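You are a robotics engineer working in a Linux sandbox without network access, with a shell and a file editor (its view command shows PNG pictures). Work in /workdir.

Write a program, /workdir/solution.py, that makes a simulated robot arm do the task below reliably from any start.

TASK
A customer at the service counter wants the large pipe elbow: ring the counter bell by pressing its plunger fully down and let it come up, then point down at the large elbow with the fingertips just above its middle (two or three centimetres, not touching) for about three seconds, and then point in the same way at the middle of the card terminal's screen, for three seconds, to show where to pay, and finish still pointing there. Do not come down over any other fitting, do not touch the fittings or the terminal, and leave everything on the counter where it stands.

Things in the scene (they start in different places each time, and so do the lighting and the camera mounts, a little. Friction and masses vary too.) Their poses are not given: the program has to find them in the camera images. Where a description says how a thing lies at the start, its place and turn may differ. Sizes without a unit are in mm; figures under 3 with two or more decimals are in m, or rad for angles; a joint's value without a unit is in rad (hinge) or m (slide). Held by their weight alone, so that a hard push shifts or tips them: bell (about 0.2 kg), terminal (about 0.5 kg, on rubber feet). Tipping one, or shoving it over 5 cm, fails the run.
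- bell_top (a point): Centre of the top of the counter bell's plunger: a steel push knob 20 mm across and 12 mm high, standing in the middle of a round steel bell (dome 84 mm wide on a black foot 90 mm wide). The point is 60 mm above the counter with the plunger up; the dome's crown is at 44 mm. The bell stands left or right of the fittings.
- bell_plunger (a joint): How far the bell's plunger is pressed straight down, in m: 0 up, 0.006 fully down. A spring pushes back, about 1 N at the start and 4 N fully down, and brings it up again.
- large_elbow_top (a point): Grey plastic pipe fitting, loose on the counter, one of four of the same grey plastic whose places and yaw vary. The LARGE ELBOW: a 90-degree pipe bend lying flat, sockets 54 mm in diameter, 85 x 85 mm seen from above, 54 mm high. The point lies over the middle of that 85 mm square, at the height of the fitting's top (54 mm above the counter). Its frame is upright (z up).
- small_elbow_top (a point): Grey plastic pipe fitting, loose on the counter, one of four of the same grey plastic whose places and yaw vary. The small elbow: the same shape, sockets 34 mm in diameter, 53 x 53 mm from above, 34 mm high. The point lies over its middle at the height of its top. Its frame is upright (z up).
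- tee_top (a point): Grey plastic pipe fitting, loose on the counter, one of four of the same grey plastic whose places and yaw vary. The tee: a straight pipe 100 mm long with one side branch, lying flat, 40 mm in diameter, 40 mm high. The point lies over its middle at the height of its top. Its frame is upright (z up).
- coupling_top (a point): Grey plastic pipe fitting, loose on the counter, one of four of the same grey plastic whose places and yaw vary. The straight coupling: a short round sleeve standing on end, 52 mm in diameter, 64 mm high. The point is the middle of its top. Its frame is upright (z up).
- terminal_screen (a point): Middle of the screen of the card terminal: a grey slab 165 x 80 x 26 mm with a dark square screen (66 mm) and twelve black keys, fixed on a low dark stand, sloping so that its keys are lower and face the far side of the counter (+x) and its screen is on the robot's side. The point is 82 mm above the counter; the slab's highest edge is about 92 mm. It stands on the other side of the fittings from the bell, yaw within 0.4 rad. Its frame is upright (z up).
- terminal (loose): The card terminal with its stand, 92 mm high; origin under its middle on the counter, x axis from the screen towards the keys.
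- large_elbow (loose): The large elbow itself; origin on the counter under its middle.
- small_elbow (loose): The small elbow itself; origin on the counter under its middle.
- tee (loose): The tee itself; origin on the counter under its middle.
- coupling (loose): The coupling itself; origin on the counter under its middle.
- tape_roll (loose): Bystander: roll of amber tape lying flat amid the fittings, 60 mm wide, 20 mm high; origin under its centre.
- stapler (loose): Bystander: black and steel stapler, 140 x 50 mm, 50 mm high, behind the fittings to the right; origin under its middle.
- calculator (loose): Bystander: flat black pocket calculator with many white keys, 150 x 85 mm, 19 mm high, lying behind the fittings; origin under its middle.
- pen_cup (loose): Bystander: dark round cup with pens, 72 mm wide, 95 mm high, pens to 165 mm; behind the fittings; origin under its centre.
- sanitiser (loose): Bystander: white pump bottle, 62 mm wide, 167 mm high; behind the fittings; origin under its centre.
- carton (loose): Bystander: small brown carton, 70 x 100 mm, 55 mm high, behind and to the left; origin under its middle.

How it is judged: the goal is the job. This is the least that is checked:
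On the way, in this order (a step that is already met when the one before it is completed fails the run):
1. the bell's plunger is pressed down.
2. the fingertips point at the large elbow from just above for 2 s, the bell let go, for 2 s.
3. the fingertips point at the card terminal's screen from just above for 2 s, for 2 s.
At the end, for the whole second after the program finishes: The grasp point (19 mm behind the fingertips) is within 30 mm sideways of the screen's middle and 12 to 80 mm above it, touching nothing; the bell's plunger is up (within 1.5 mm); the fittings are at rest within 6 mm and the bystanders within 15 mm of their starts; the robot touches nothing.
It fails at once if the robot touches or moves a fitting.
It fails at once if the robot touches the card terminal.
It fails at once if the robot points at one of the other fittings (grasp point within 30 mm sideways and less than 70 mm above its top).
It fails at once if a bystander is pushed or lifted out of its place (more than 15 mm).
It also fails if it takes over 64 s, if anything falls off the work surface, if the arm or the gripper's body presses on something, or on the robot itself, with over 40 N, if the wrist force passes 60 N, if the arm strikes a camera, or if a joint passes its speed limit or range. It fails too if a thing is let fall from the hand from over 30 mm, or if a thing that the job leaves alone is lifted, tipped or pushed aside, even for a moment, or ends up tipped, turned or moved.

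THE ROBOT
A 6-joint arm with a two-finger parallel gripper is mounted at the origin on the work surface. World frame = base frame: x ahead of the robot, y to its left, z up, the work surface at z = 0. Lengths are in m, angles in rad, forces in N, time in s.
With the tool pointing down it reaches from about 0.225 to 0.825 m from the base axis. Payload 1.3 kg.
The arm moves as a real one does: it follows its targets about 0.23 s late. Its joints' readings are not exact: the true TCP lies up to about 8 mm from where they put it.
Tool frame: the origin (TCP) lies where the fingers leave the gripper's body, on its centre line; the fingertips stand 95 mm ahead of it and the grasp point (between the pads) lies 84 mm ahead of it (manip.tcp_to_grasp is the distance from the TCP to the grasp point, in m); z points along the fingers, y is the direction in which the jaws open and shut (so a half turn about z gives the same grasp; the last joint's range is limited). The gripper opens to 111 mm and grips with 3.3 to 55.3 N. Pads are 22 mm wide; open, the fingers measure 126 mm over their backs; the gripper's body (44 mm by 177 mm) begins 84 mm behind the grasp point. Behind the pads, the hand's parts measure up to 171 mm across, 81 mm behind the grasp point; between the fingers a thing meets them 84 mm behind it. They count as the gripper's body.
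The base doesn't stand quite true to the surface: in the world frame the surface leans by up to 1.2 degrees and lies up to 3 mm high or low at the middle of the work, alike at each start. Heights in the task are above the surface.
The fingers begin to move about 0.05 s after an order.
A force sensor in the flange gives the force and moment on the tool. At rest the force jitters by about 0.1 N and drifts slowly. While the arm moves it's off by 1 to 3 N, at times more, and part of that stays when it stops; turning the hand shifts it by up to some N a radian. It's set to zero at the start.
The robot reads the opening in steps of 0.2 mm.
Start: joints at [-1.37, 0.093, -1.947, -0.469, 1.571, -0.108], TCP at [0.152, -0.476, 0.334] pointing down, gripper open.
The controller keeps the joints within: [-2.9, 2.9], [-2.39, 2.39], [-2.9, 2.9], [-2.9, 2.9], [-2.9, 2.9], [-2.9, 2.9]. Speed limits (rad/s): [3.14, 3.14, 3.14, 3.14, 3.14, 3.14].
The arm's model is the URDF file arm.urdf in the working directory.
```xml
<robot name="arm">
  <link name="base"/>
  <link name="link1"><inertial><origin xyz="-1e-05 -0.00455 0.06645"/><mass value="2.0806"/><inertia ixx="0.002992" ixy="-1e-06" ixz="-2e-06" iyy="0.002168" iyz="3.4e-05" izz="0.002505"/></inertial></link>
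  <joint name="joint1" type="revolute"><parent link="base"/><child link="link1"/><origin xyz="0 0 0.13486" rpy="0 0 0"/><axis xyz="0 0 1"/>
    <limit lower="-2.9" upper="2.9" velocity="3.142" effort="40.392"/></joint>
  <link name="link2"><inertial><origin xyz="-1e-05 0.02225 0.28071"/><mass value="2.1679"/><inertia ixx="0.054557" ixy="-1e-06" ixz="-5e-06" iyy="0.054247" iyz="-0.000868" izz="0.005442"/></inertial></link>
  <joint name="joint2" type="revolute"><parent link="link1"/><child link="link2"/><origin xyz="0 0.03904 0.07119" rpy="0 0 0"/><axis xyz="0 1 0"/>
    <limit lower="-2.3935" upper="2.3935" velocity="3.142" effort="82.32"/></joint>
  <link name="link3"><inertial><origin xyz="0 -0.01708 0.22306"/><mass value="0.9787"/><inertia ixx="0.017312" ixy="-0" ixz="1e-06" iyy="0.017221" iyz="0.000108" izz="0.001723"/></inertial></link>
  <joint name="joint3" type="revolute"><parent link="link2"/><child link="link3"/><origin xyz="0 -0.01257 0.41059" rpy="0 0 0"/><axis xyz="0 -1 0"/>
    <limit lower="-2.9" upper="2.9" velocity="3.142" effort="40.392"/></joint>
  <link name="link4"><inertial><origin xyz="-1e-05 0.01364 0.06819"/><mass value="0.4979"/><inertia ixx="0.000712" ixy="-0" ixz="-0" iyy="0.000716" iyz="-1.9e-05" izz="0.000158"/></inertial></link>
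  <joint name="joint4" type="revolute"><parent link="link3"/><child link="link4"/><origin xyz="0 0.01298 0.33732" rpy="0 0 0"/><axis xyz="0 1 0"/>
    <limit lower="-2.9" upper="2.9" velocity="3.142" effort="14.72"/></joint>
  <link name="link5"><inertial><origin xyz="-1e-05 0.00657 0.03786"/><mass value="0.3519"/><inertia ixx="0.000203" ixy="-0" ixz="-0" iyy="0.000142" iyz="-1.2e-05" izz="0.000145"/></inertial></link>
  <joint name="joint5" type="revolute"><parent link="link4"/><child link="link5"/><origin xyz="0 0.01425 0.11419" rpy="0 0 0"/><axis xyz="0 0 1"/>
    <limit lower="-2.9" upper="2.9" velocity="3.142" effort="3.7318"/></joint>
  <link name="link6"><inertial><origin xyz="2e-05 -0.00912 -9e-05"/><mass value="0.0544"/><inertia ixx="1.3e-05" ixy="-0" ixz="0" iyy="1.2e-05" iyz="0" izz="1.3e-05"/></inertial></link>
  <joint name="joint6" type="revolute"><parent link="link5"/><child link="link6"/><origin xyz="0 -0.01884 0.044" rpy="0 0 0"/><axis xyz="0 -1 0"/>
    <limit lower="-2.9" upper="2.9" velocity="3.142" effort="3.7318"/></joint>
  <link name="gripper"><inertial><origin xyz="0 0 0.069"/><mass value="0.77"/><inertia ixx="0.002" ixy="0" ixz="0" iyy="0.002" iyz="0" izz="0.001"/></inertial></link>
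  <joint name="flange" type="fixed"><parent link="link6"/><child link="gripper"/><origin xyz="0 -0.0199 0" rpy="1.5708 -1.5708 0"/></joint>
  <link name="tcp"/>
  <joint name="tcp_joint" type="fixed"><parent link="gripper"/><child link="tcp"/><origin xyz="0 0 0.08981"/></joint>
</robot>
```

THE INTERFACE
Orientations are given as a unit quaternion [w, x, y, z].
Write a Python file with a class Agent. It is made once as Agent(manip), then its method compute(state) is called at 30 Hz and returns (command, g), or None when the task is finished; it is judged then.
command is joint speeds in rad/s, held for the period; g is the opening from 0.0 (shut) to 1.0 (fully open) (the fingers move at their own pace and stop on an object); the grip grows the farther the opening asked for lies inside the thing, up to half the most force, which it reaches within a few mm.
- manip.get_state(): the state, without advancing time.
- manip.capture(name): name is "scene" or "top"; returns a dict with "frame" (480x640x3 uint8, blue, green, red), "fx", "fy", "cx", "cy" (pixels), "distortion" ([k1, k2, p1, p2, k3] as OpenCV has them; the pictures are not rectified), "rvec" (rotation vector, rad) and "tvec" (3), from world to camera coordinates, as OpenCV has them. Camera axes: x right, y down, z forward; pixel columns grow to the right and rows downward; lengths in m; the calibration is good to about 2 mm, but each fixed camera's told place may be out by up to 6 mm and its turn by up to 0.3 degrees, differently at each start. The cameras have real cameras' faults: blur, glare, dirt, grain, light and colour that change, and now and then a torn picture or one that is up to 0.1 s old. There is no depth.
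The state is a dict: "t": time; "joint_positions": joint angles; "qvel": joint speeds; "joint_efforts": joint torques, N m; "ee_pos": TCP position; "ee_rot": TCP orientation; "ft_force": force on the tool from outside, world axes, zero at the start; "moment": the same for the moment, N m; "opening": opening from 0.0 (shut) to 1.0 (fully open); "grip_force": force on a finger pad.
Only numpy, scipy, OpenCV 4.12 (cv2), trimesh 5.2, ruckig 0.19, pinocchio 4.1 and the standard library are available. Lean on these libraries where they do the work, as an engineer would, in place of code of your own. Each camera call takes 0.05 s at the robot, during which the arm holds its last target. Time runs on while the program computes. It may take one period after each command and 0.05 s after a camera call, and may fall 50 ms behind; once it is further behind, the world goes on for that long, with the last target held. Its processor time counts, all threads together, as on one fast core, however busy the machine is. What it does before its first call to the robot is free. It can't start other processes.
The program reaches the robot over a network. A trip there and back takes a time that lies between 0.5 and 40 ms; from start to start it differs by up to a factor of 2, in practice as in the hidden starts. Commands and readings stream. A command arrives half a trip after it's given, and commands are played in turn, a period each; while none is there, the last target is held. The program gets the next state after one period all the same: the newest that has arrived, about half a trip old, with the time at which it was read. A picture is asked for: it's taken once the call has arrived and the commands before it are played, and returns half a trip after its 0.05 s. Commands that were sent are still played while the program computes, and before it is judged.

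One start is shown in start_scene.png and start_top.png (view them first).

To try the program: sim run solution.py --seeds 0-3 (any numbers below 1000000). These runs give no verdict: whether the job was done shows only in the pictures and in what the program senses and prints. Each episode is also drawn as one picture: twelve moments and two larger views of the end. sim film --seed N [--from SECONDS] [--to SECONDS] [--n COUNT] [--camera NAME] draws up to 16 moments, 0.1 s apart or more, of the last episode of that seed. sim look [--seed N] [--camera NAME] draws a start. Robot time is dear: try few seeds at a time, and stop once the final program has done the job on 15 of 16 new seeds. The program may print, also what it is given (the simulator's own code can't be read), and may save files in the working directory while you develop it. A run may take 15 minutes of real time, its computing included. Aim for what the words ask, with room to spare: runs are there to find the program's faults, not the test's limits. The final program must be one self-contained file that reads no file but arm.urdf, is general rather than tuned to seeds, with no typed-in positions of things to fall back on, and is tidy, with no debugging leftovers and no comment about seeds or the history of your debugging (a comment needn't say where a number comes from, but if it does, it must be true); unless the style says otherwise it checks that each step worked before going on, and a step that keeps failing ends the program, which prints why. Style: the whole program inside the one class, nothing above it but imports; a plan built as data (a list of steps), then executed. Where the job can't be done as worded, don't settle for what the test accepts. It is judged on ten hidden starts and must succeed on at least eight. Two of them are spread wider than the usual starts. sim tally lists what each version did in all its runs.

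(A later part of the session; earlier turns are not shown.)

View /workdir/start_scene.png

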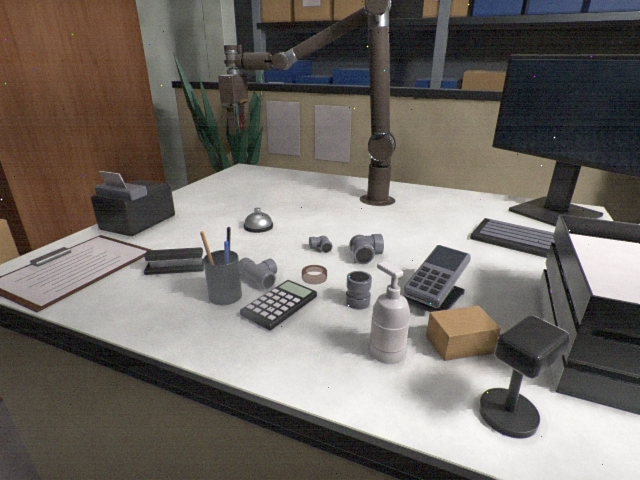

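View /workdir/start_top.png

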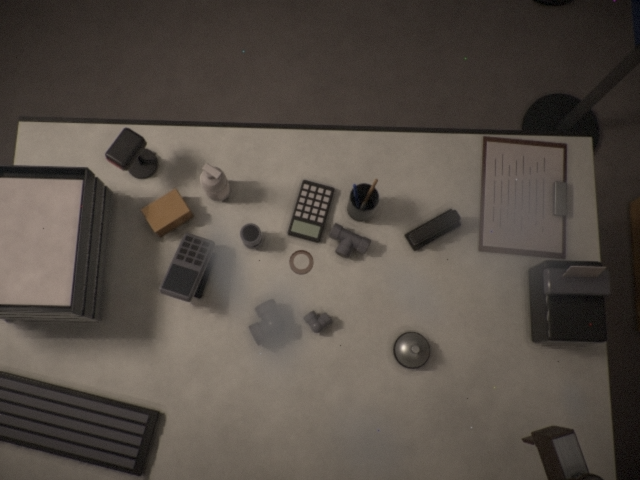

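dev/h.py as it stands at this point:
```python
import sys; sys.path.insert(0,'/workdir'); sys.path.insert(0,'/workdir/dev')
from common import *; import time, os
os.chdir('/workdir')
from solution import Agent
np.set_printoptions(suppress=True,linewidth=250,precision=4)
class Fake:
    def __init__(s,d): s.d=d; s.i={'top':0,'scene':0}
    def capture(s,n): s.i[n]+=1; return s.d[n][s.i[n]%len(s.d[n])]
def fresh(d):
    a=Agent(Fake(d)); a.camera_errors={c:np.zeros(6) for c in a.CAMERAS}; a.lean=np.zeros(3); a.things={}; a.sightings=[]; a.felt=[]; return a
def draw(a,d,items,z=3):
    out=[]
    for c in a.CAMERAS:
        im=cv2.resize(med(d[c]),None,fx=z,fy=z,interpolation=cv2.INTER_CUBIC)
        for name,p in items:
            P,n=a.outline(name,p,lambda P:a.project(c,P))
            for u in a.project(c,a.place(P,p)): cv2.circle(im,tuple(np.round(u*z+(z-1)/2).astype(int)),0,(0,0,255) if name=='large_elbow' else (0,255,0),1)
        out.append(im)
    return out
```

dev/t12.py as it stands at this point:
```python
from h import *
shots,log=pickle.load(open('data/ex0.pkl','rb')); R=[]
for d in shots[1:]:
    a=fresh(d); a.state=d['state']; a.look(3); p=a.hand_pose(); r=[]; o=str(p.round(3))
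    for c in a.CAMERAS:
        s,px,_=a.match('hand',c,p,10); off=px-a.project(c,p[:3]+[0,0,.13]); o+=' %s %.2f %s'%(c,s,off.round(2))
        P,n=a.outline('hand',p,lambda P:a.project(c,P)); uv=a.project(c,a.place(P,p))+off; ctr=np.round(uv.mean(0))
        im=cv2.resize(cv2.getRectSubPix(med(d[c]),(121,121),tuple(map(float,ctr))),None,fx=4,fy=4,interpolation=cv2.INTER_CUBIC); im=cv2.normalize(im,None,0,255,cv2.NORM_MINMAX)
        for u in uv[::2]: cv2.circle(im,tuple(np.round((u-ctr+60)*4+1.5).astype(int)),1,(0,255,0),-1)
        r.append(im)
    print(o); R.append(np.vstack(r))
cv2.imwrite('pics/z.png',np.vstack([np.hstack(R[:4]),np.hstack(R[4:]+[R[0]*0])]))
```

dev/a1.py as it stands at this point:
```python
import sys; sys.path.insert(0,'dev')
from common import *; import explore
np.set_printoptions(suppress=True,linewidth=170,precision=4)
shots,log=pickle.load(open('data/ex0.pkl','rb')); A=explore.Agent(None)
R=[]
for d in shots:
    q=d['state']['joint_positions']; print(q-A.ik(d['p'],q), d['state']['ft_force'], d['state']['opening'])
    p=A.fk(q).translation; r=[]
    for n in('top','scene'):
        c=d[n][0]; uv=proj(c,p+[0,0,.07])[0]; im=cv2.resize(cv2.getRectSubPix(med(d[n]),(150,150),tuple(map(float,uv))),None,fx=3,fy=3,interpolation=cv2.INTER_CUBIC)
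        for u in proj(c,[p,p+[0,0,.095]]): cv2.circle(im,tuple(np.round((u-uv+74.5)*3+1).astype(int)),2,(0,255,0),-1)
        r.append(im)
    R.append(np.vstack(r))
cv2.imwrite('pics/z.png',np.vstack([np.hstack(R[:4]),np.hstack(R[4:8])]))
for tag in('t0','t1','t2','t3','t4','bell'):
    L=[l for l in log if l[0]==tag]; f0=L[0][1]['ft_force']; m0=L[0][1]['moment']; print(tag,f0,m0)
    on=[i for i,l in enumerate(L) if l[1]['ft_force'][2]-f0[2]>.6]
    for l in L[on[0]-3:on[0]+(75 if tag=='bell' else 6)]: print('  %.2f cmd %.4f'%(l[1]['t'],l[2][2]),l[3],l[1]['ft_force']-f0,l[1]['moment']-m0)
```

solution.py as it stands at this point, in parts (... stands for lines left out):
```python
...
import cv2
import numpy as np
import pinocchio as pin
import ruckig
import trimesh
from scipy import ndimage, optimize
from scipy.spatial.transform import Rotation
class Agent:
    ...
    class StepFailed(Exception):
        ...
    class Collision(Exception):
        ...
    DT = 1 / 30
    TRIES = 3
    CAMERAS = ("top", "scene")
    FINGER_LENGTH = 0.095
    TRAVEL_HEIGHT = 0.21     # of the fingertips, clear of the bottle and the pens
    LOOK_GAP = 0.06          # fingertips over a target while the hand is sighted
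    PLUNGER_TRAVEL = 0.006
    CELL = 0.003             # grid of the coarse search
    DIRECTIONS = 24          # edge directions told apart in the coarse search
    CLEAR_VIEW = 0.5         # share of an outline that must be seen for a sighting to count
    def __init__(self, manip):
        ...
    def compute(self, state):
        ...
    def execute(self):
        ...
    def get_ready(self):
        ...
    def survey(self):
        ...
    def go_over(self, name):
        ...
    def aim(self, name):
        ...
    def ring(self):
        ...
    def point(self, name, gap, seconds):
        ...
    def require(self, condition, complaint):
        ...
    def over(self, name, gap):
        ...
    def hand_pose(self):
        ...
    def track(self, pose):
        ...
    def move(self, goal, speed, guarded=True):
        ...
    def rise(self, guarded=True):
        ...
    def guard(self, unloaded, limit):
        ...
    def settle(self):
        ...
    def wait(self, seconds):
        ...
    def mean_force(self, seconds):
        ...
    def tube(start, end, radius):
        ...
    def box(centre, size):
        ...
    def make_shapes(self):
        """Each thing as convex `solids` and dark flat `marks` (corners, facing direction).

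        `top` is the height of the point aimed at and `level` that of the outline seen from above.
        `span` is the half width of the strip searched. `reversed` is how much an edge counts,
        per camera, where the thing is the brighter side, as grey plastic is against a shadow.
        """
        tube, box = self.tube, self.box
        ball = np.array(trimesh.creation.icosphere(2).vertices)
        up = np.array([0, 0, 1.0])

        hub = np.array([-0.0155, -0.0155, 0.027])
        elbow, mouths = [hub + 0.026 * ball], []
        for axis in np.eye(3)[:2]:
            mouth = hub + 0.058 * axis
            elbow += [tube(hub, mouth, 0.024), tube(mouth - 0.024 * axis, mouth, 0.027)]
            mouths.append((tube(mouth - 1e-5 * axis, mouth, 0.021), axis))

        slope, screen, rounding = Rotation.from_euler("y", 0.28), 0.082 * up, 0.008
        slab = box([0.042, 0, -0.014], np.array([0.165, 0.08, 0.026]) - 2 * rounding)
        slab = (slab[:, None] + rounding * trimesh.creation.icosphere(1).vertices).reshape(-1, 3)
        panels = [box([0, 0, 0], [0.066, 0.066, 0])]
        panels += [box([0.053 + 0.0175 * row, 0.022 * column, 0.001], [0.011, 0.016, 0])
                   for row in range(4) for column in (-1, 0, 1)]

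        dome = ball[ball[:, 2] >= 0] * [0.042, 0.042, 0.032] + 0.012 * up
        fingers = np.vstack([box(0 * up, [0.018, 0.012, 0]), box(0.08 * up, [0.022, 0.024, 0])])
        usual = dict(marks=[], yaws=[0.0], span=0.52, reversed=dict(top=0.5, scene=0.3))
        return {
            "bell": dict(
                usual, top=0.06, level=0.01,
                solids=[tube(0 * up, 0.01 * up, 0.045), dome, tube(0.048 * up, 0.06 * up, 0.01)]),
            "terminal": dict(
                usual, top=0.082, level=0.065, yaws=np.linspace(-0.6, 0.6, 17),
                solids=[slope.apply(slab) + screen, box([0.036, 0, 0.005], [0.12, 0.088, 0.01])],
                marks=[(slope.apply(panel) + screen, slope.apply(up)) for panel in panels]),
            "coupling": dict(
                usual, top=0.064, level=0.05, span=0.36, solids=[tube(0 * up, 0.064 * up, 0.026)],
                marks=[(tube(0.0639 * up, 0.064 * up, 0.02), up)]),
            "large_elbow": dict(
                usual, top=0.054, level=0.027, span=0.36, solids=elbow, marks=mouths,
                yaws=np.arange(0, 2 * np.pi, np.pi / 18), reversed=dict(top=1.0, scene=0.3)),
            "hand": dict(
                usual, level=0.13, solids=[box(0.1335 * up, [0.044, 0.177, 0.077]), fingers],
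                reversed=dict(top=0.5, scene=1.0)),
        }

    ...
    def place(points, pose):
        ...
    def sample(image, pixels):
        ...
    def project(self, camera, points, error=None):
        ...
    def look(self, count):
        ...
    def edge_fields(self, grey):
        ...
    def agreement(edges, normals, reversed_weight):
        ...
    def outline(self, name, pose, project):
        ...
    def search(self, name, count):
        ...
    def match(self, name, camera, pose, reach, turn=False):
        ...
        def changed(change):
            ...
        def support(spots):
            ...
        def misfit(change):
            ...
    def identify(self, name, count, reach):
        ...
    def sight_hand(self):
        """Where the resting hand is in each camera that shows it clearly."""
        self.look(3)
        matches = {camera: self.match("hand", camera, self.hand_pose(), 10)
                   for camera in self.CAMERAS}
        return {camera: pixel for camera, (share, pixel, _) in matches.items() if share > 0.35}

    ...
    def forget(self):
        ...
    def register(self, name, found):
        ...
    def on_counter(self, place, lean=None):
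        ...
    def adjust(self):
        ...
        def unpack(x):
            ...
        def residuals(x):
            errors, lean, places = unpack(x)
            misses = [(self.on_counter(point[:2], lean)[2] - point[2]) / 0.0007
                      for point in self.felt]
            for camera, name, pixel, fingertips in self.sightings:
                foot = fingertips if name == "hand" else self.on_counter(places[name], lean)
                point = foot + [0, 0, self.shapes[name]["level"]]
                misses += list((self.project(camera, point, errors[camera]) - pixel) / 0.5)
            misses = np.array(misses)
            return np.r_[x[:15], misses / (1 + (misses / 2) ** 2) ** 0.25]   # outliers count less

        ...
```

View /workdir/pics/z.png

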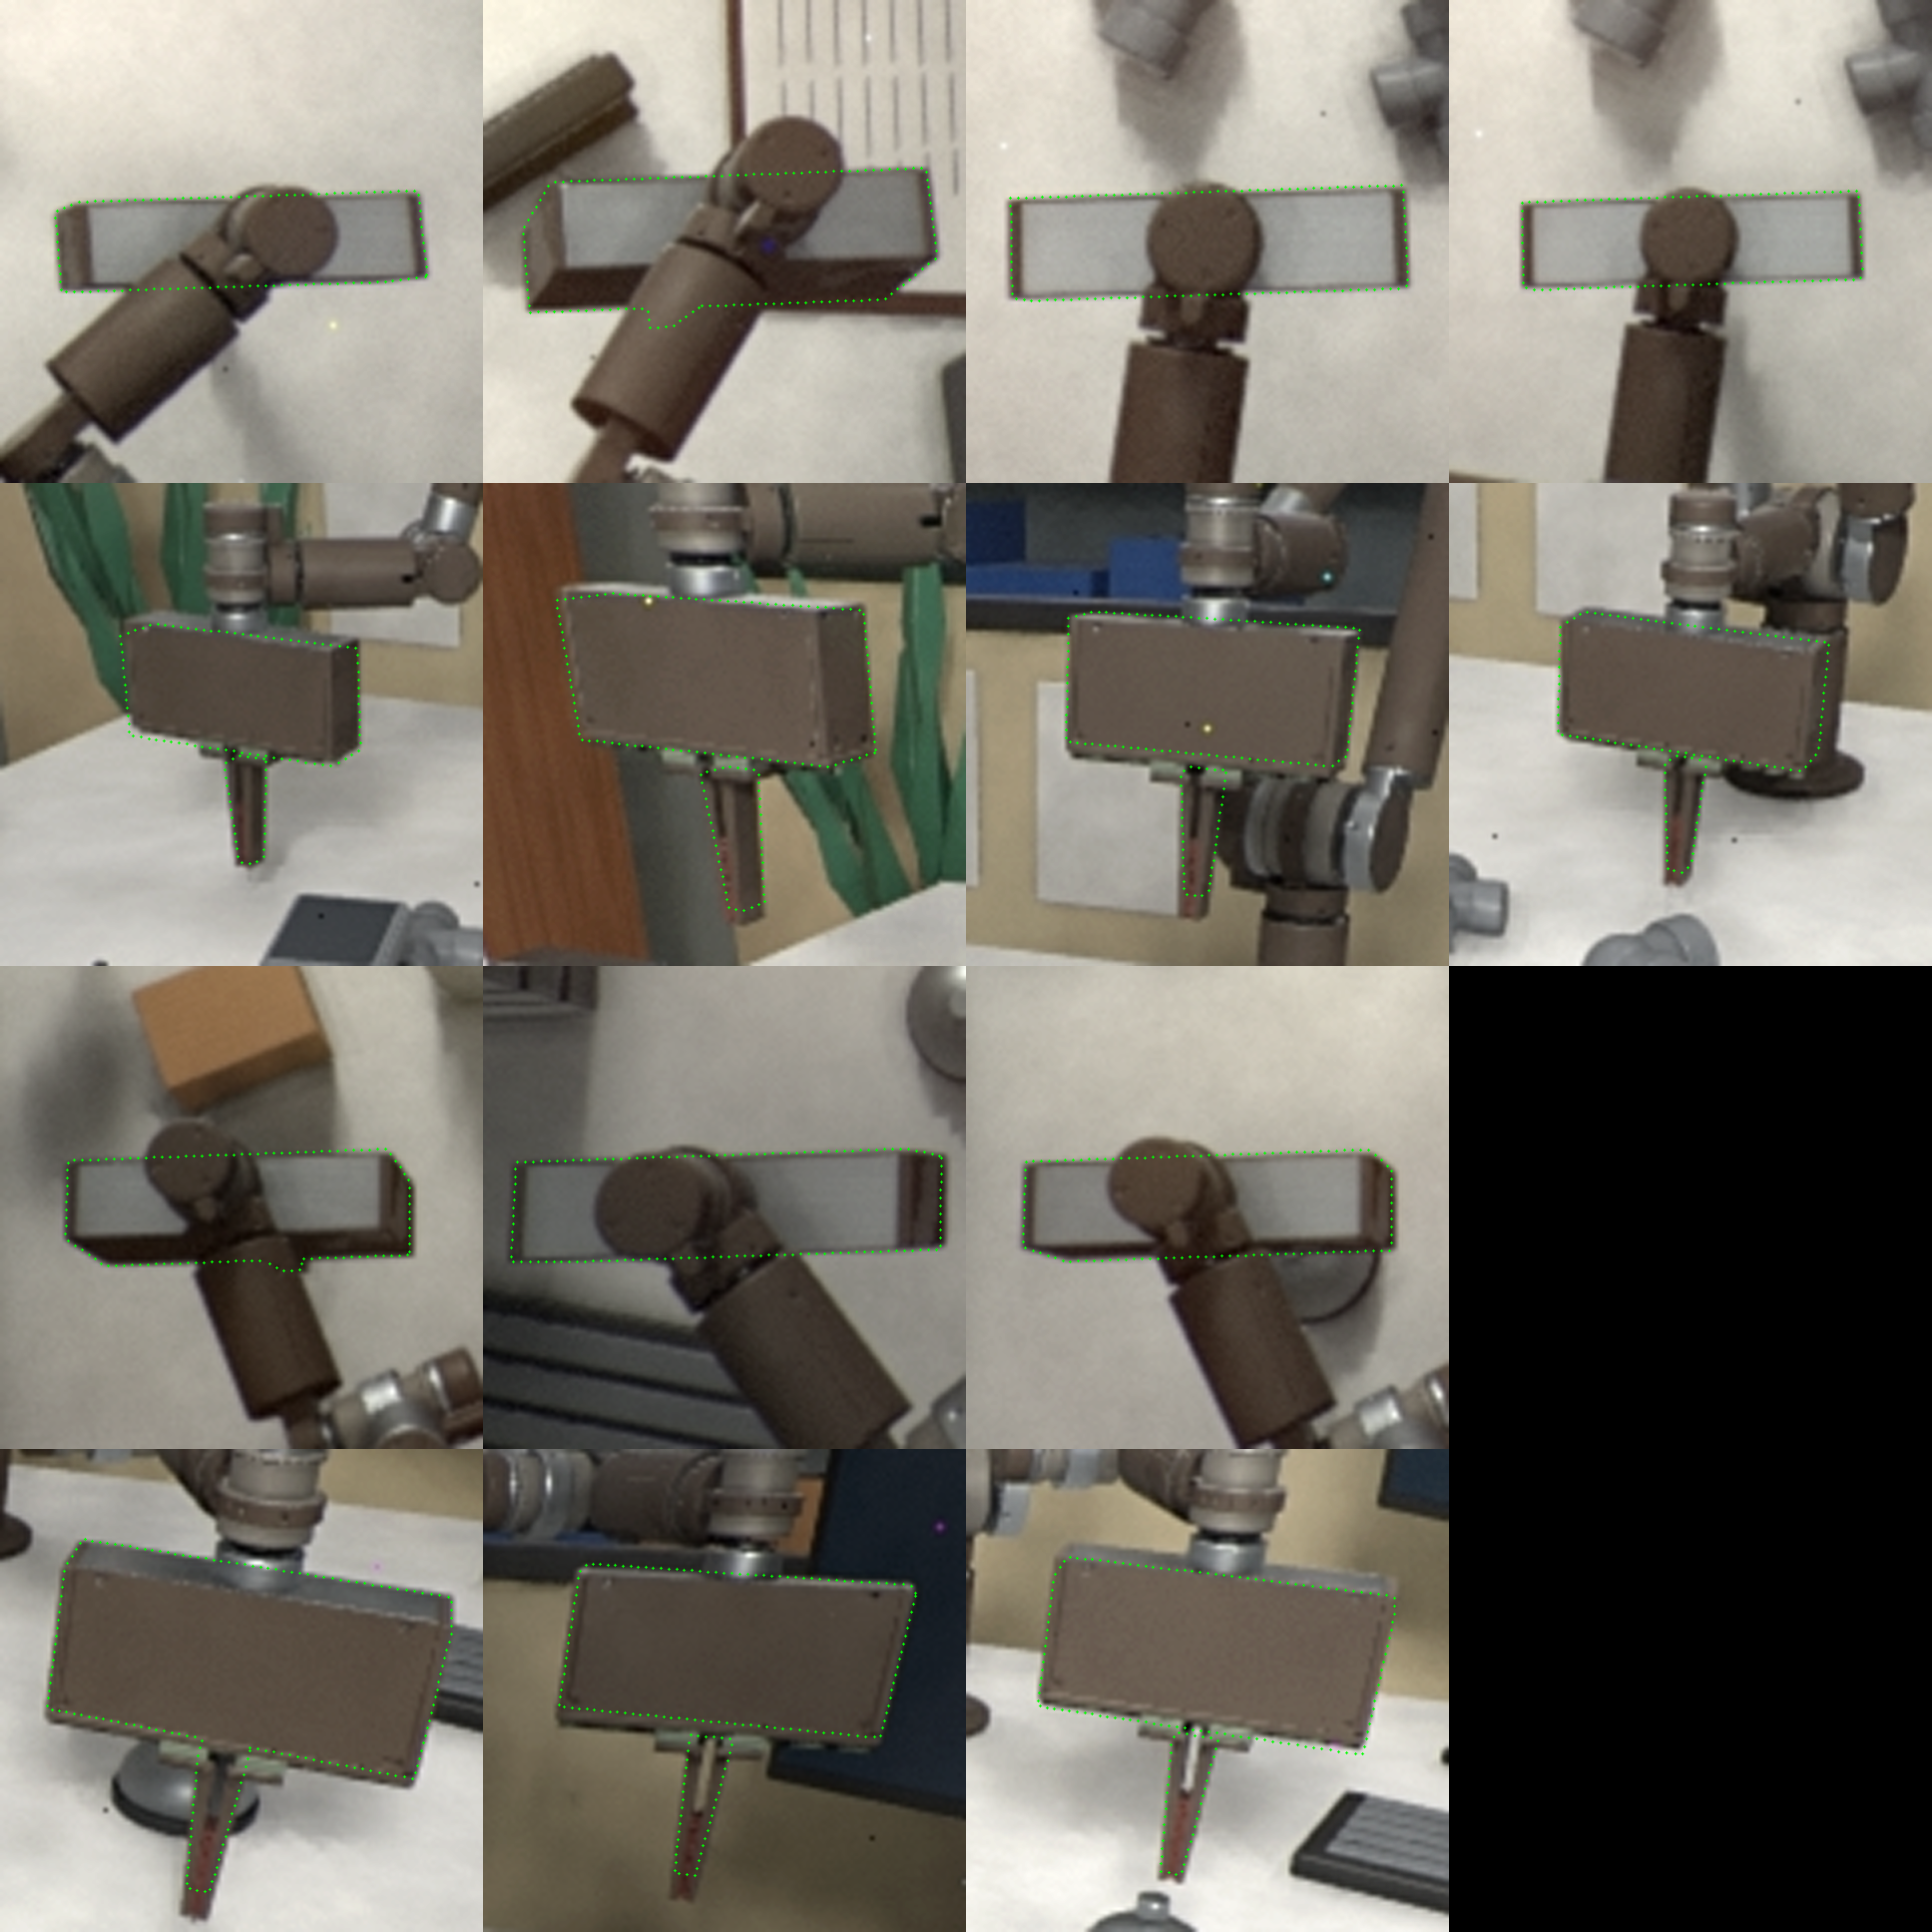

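```bash
cd /workdir/dev; cat > t13.py <<'E'
from h import *
shots,log=pickle.load(open('data/ex0.pkl','rb')); R=[]
for d in shots[1:]:
    a=fresh(d); a.state=d['state']; a.look(3); p=a.hand_pose()
    # front face (x=+0.022) rectified at 0.5 mm
    Y,Z=np.meshgrid(np.arange(-.11,.11,.0005),np.arange(.21,-.02,-.0005))
    im=a.sample(med(d['scene']),a.project('scene',a.place(np.dstack([Y*0+np.where(Z>.06,.022,.010),Y,Z]),p))); im=cv2.normalize(im,None,0,255,cv2.NORM_MINMAX)
    for z in np.arange(0,.21,.01): r=int(round((.21-z)/.0005)); cv2.line(im,(0,r),(440 if round(z*100) in(0,9,18) else 15,r),(0,255,0),1)
    R.append(im)
cv2.imwrite('pics/z.png',np.vstack([np.hstack(R[:4]),np.hstack(R[4:]+[R[0]*0])]))
E
python t13.py
```

View /workdir/pics/z.png

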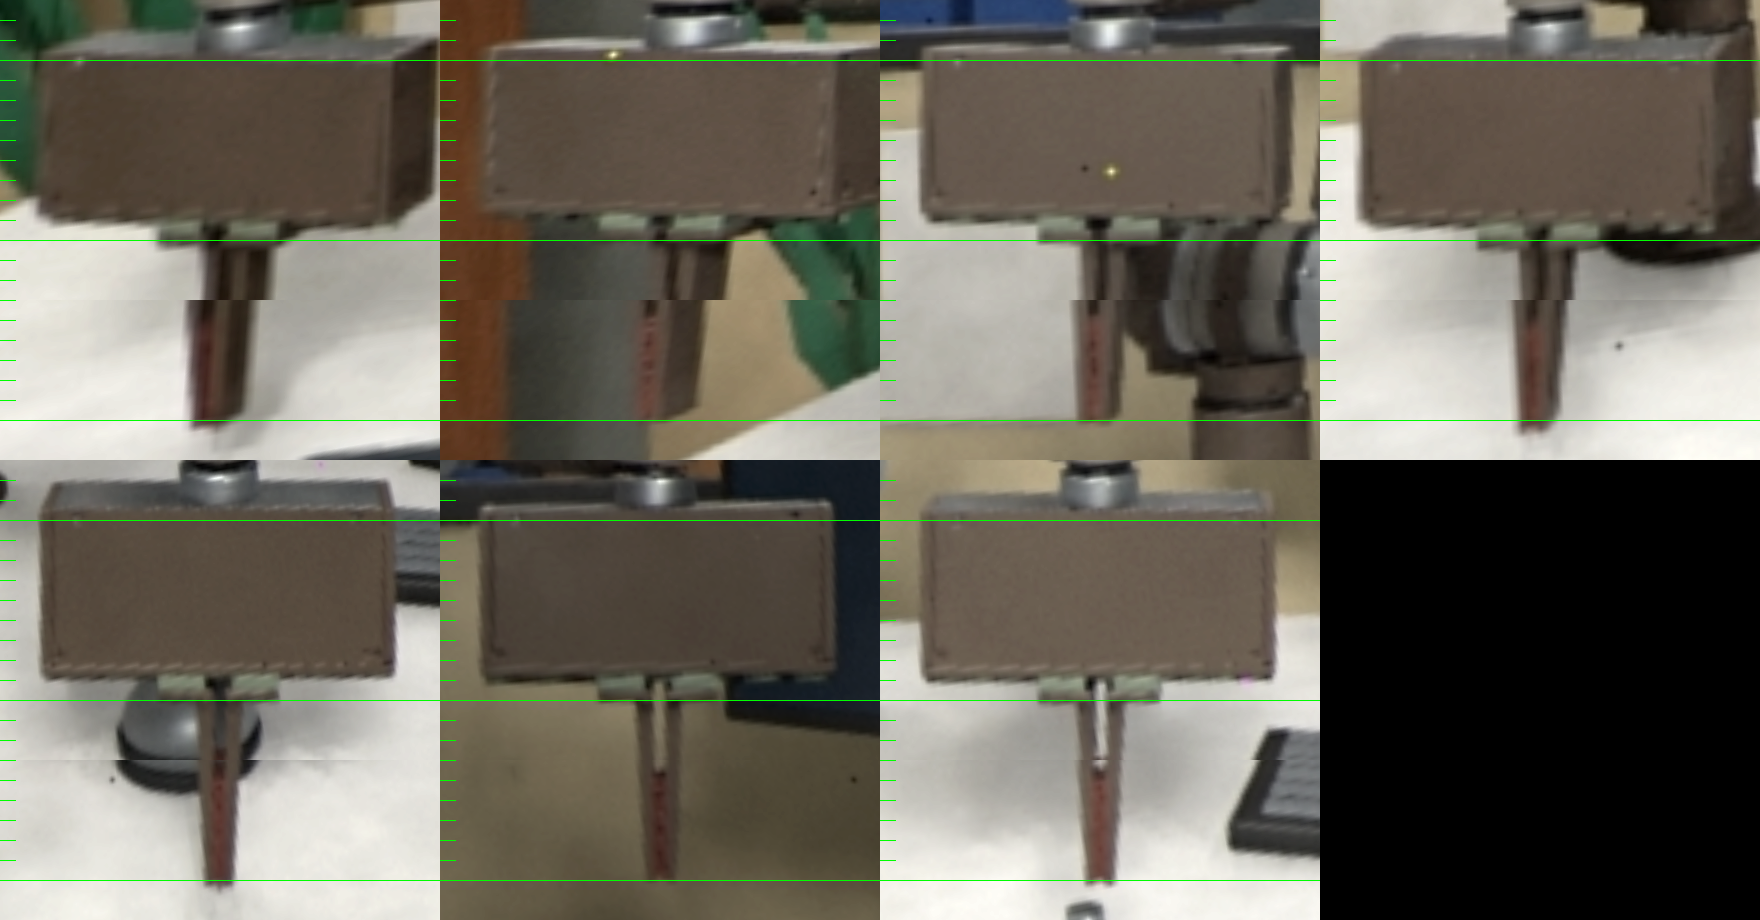

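```bash
cd /workdir; python - <<'E'
s=open('solution.py').read()
s=s.replace("""        fingers = np.vstack([box(0 * up, [0.018, 0.012, 0]), box(0.08 * up, [0.022, 0.024, 0])])
""","""        fingers = np.vstack([box(0 * up, [0.02, 0.013, 0]), box(0.09 * up, [0.022, 0.022, 0])])
        body, carriages = box(0.143 * up, [0.044, 0.177, 0.084]), box(0.097 * up, [0.03, 0.06, 0.012])
""")
s=s.replace("""                usual, level=0.13, solids=[box(0.1335 * up, [0.044, 0.177, 0.077]), fingers],
                reversed=dict(top=0.5, scene=1.0)),""","""                usual, level=0.13, solids=[body, carriages, fingers],
                marks=[(body[body[:, 0] > 0], np.eye(3)[0])], reversed=dict(top=0.5, scene=0.8)),""")
s=s.replace('self.hand_pose(), 10)','self.hand_pose(), 14)')
s=s.replace("""                misses += list((self.project(camera, point, errors[camera]) - pixel) / 0.5)
""","""                noise = 0.5
                if name == "hand":       # the arm's own error changes from place to place
                    noise = 0.3 + 4 * np.linalg.norm(fingertips - self.sightings[-1][3])
                misses += list((self.project(camera, point, errors[camera]) - pixel) / noise)
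""")
open('solution.py','w').write(s)
E
cd dev; export OMP_NUM_THREADS=1; python t12.py
cat > t14.py <<'E'
from h import *
shots,log=pickle.load(open('data/ex0.pkl','rb'))
a=fresh(shots[0]); list(a.survey())
T=np.array([[.3294,-.334,-.0079],[.580,-.335,-.0087],[.312,-.002,-.0018],[.574,.278,-.0005],[.304,.3,.0005],[.425,.26,-.0006]])
def rep(t): print(t,a.things['bell'][:3],a.things['large_elbow'][:3],a.things['terminal'][:3],'plane err mm',np.round([1000*(a.on_counter(p[:2])[2]-p[2]) for p in T],1))
rep('survey')
for k in (7,4,1):
    d=shots[k]; a.manip=Fake(d); a.state=d['state']; seen=a.sight_hand(); p=a.hand_pose()[:3]
    a.sightings+=[(c,'hand',px,p) for c,px in seen.items()]; t=time.time(); a.adjust(); rep('hand%d %.2f'%(k,time.time()-t))
    print('   res',[(c[0],n[:4],(a.project(c,(f if n=='hand' else a.things[n][:3])+[0,0,a.shapes[n]['level']])-px).round(1).tolist()) for c,n,px,f in a.sightings])
    if k==7: a.felt.append(np.array([.4258,.261,.0532-.054])); a.adjust(); rep('felt')
E
python t14.py; cd ..; python - <<'E'
import pickle,numpy as np
np.set_printoptions(suppress=True,precision=4,linewidth=150)
shots,log=pickle.load(open('data/ex0.pkl','rb')); L=[l for l in log if l[0]=='bell']; f0=L[0][1]['ft_force']
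for l in L[75:]: print('%.2f cmd %.4f'%(l[1]['t'],l[2][2]),l[3],(l[1]['ft_force']-f0).round(1),l[1]['qvel'].round(3))
E
```

View /workdir/pics/z.png

```text
[ 0.329 -0.334  0.02  -0.004] top 0.69 [-3.44  1.47] scene 0.67 [-1.34  1.11]
[ 0.58  -0.335  0.202 -0.004] top 0.47 [-3.64  2.02] scene 0.59 [-0.77 -0.46]
[ 0.312 -0.003  0.202 -0.004] top 0.78 [-4.82  2.43] scene 0.61 [-0.89  0.58]
[ 0.312 -0.003  0.02  -0.004] top 0.76 [-4.4   1.24] scene 0.64 [-0.83  1.59]
[ 0.574  0.278  0.02  -0.004] top 0.53 [-4.84  0.35] scene 0.71 [-0.7   0.28]
[ 0.304  0.3    0.202 -0.004] top 0.70 [-5.51  2.44] scene 0.63 [-0.47  0.26]
[ 0.425  0.261  0.077 -0.004] top 0.70 [-4.99  1.07] scene 0.72 [-0.44  0.46]
survey [0.4244 0.2574 0.0016] [ 0.4811  0.0402 -0.0007] [ 0.5304 -0.1463 -0.0026] plane err mm [4.2 4.1 1.3 1.8 1.9 2.2]
hand7 0.09 [ 0.4232  0.253  -0.0012] [ 0.48    0.0356 -0.0031] [ 0.5295 -0.1512 -0.0048] plane err mm [ 2.4  2.3 -1.  -1.  -0.9 -0.5]
   res [('t', 'bell', [0.0, 0.1]), ('s', 'bell', [-0.0, 0.1]), ('t', 'term', [0.1, -0.1]), ('s', 'term', [0.1, -0.1]), ('t', 'coup', [-0.0, -0.0]), ('s', 'coup', [-0.0, -0.0]), ('t', 'larg', [-0.0, -0.1]), ('s', 'larg', [-0.0, -0.1]), ('t', 'hand', [0.0, 0.0]), ('s', 'hand', [-0.0, 0.0])]
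felt [ 0.4232  0.2529 -0.0009] [ 0.48    0.0356 -0.0029] [ 0.5295 -0.1511 -0.0047] plane err mm [ 2.4  2.3 -0.8 -0.7 -0.6 -0.2]
hand4 0.14 [ 0.4228  0.2539 -0.0005] [ 0.4795  0.0364 -0.0017] [ 0.529  -0.1503 -0.0027] plane err mm [ 5.1  5.   0.5 -0.5 -0.4  0.1]
   res [('t', 'bell', [0.0, 0.2]), ('s', 'bell', [-0.0, 0.5]), ('t', 'term', [0.1, -0.1]), ('s', 'term', [0.2, -0.1]), ('t', 'coup', [0.0, -0.0]), ('s', 'coup', [0.0, -0.0]), ('t', 'larg', [0.0, 0.0]), ('s', 'larg', [0.0, 0.0]), ('t', 'hand', [0.6, 0.0]), ('s', 'hand', [-0.7, 0.7]), ('t', 'hand', [-0.1, -0.0]), ('s', 'hand', [-0.0, -0.2])]
hand1 0.11 [ 0.4235  0.2556 -0.0007] [ 0.4801  0.0383 -0.0025] [ 0.5294 -0.1483 -0.004 ] plane err mm [ 3.3  3.1 -0.3 -0.6 -0.4 -0.1]
   res [('t', 'bell', [0.0, 0.1]), ('s', 'bell', [-0.0, 0.3]), ('t', 'term', [0.1, -0.1]), ('s', 'term', [0.2, -0.1]), ('t', 'coup', [0.0, -0.0]), ('s', 'coup', [0.0, -0.0]), ('t', 'larg', [0.0, -0.0]), ('s', 'larg', [0.0, -0.1]), ('t', 'hand', [1.2, 0.2]), ('s', 'hand', [-1.2, 0.2]), ('t', 'hand', [0.8, 0.2]), ('s', 'hand', [-0.5, -0.8]), ('t', 'hand', [-0.1, 0.0]), ('s', 'hand', [-0.0, -0.0])]
54.01 cmd 0.0547 [0.4247 0.2605 0.0586] [-0.9 -0.4  1. ] [ 0.005  0.019 -0.007 -0.027 -0.01  -0.001]
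54.04 cmd 0.0545 [0.4247 0.2606 0.0584] [-1.1 -0.5  1. ] [ 0.004  0.021 -0.006 -0.027 -0.012  0.001]
54.08 cmd 0.0542 [0.4247 0.2606 0.0581] [-0.9 -0.9  0.9] [ 0.006  0.022 -0.005 -0.027 -0.014 -0.001]
54.11 cmd 0.0539 [0.4247 0.2606 0.0579] [-1.1 -1.1  1.1] [ 0.006  0.02  -0.004 -0.027 -0.012  0.002]
54.14 cmd 0.0537 [0.4247 0.2606 0.0576] [-1.2 -0.9  1.3] [ 0.008  0.021 -0.004 -0.028 -0.017  0.   ]
54.17 cmd 0.0534 [0.4247 0.2606 0.0574] [-1.2 -0.7  1.4] [ 0.009  0.021 -0.006 -0.028 -0.018  0.002]
54.21 cmd 0.0531 [0.4247 0.2606 0.0571] [-1.3 -0.3  1.7] [-0.001  0.021 -0.006 -0.027  0.    -0.   ]
54.24 cmd 0.0529 [0.4247 0.2606 0.0569] [-1.6 -0.3  1.7] [-0.006  0.023 -0.005 -0.034  0.013 -0.   ]
54.27 cmd 0.0526 [0.4247 0.2606 0.0566] [-1.1 -0.3  1.5] [ 0.005  0.021 -0.002 -0.032 -0.007  0.002]
54.31 cmd 0.0523 [0.4248 0.2606 0.0564] [-1.4 -0.6  2. ] [ 0.001  0.02  -0.004 -0.028 -0.002 -0.001]
54.34 cmd 0.0521 [0.4248 0.2607 0.0562] [-1.2 -0.3  2.1] [-0.004  0.023 -0.004 -0.027  0.01   0.002]
54.38 cmd 0.0518 [0.4248 0.2607 0.0559] [-1.2 -0.6  2. ] [-0.005  0.021 -0.005 -0.026  0.013  0.002]
54.41 cmd 0.0515 [0.4248 0.2607 0.0556] [-1.1 -1.   2.3] [-0.008  0.02  -0.004 -0.027  0.017 -0.001]
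54.44 cmd 0.0513 [0.4248 0.2607 0.0553] [-1.4 -0.7  2.4] [-0.005  0.022 -0.005 -0.026  0.013  0.001]
54.48 cmd 0.0510 [0.4248 0.2607 0.0551] [-1.  -0.5  2.5] [-0.004  0.022 -0.006 -0.026  0.009  0.001]
54.51 cmd 0.0507 [0.4248 0.2607 0.0548] [-1.6 -0.6  2.9] [-0.006  0.02  -0.006 -0.026  0.011 -0.014]
54.54 cmd 0.0505 [0.4248 0.2607 0.0545] [-1.6 -0.7  2.8] [-0.003  0.022 -0.005 -0.026  0.008  0.009]
54.58 cmd 0.0502 [0.4248 0.2607 0.0543] [-1.8 -1.1  2.6] [-0.005  0.021 -0.006 -0.028  0.006 -0.002]
54.61 cmd 0.0499 [0.4248 0.2607 0.054 ] [-2.  -1.1  2.8] [-0.002  0.022 -0.005 -0.025  0.006 -0.001]
54.64 cmd 0.0497 [0.4248 0.2607 0.0537] [-1.7 -1.   3. ] [-0.003  0.022 -0.005 -0.025  0.004  0.003]
54.67 cmd 0.0494 [0.4248 0.2607 0.0535] [-1.4 -0.8  2.9] [-0.002  0.023 -0.005 -0.033  0.003 -0.002]
54.71 cmd 0.0491 [0.4249 0.2608 0.0533] [-2.  -1.2  4.1] [-0.001  0.013 -0.003 -0.044  0.003  0.002]
54.74 cmd 0.0489 [0.4252 0.2608 0.0533] [-1.3 -0.9  4.1] [ 0.001  0.019  0.006 -0.04  -0.002 -0.001]
54.77 cmd 0.0486 [0.4254 0.261  0.0533] [-1.9 -0.9  5.4] [-0.001  0.012 -0.001 -0.033  0.002  0.   ]
54.81 cmd 0.0483 [0.4256 0.261  0.0533] [-2.3 -1.1  5.8] [ 0.     0.017  0.004 -0.036 -0.003  0.   ]
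54.84 cmd 0.0483 [0.4258 0.2611 0.0532] [-2.3 -1.1  6.2] [-0.002  0.014  0.001 -0.037  0.002  0.   ]
54.88 cmd 0.0483 [0.4261 0.2612 0.0532] [-2.5 -1.4  6.9] [ 0.001  0.015  0.    -0.036 -0.002  0.   ]
54.91 cmd 0.0483 [0.4262 0.2613 0.0532] [-2.5 -1.4  7.6] [ 0.002  0.013  0.002 -0.035 -0.002  0.   ]
54.94 cmd 0.0483 [0.4265 0.2614 0.0532] [-2.7 -1.4  7.9] [ 0.     0.011  0.002 -0.032  0.001  0.008]
54.98 cmd 0.0483 [0.4266 0.2615 0.0532] [-2.9 -1.4  8.2] [-0.     0.01   0.    -0.026 -0.004  0.037]
55.01 cmd 0.0483 [0.4267 0.2615 0.0532] [-2.8 -1.2  8.6] [ 0.001  0.008  0.001 -0.02  -0.002  0.027]
55.04 cmd 0.0483 [0.4268 0.2616 0.0531] [-3.1 -1.2  8.9] [-0.     0.005  0.001 -0.016  0.001 -0.015]
55.08 cmd 0.0483 [0.4269 0.2616 0.0531] [-3.3 -1.   8.9] [ 0.001  0.004  0.001 -0.012 -0.001  0.006]
55.11 cmd 0.0483 [0.427  0.2616 0.0531] [-3.2 -1.3  9. ] [ 0.001  0.003 -0.    -0.009 -0.001  0.003]
55.14 cmd 0.0483 [0.427  0.2616 0.0531] [-3.  -1.1  9.2] [-0.     0.003  0.    -0.007  0.    -0.005]
55.17 cmd 0.0483 [0.427  0.2616 0.0531] [-3.1 -1.4  9.2] [ 0.     0.002 -0.001 -0.005  0.     0.004]
55.21 cmd 0.0483 [0.4271 0.2616 0.0531] [-3.4 -1.3  9.2] [-0.    -0.     0.002 -0.004 -0.    -0.002]
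55.24 cmd 0.0483 [0.4271 0.2617 0.0531] [-3.1 -1.1  9.1] [-0.     0.001  0.    -0.003  0.001 -0.   ]
55.27 cmd 0.0483 [0.4271 0.2617 0.0531] [-3.2 -0.9  9.5] [ 0.    -0.001  0.    -0.    -0.001  0.   ]
55.31 cmd 0.0483 [0.4271 0.2617 0.0532] [-3.3 -1.   9.3] [ 0.001 -0.001  0.    -0.003 -0.001 -0.   ]
55.34 cmd 0.0483 [0.4271 0.2617 0.0531] [-3.2 -1.2  9.4] [ 0.    -0.001  0.    -0.003 -0.     0.   ]
55.38 cmd 0.0483 [0.4271 0.2617 0.0531] [-3.1 -1.1  9.4] [-0.001 -0.    -0.    -0.001 -0.001  0.   ]
55.41 cmd 0.0483 [0.4271 0.2617 0.0531] [-3.4 -1.1  9.6] [-0.001  0.001  0.001 -0.001  0.001  0.   ]
55.44 cmd 0.0484 [0.4272 0.2617 0.0531] [-3.4 -1.2  9.6] [-0.001  0.     0.001  0.001 -0.002 -0.001]
55.48 cmd 0.0485 [0.4271 0.2617 0.0531] [-3.2 -1.2  9.4] [ 0.     0.001  0.001 -0.001  0.    -0.001]
55.51 cmd 0.0490 [0.4272 0.2617 0.0531] [-3.2 -1.2  9.2] [0.001 0.001 0.001 0.002 0.001 0.001]
55.54 cmd 0.0499 [0.4272 0.2617 0.0531] [-3.3 -1.1  9.5] [-0.    -0.     0.001  0.     0.001 -0.   ]
55.58 cmd 0.0511 [0.4272 0.2617 0.0531] [-3.2 -1.1  9.4] [ 0.     0.     0.002 -0.001  0.001 -0.   ]
55.61 cmd 0.0526 [0.4272 0.2617 0.0531] [-3.4 -1.3  9.4] [-0.     0.001  0.    -0.001 -0.    -0.   ]
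55.64 cmd 0.0542 [0.4271 0.2617 0.0531] [-3.4 -1.1  9.5] [ 0.    -0.     0.001 -0.001  0.001  0.001]
55.67 cmd 0.0556 [0.4272 0.2617 0.0532] [-3.3 -1.2  9.2] [-0.     0.001 -0.     0.001 -0.001  0.   ]
55.71 cmd 0.0569 [0.4272 0.2617 0.0532] [-3.  -1.2  9.4] [-0.    -0.001  0.003  0.013 -0.    -0.002]
55.74 cmd 0.0577 [0.4272 0.2617 0.0531] [-2.5 -0.9  9.7] [-0.001 -0.003  0.013  0.037  0.002 -0.001]
55.77 cmd 0.0582 [0.427  0.2616 0.0532] [-0.   0.3  8.1] [-0.005 -0.023  0.015  0.064  0.008 -0.003]
55.81 cmd 0.0583 [0.4268 0.2615 0.0533] [2.4 1.1 5.2] [-0.005 -0.032  0.002  0.116  0.009  0.   ]
55.84 cmd 0.0583 [0.426  0.2611 0.0533] [1.6 0.4 4.9] [ 0.001 -0.057 -0.014  0.147 -0.01   0.   ]
```

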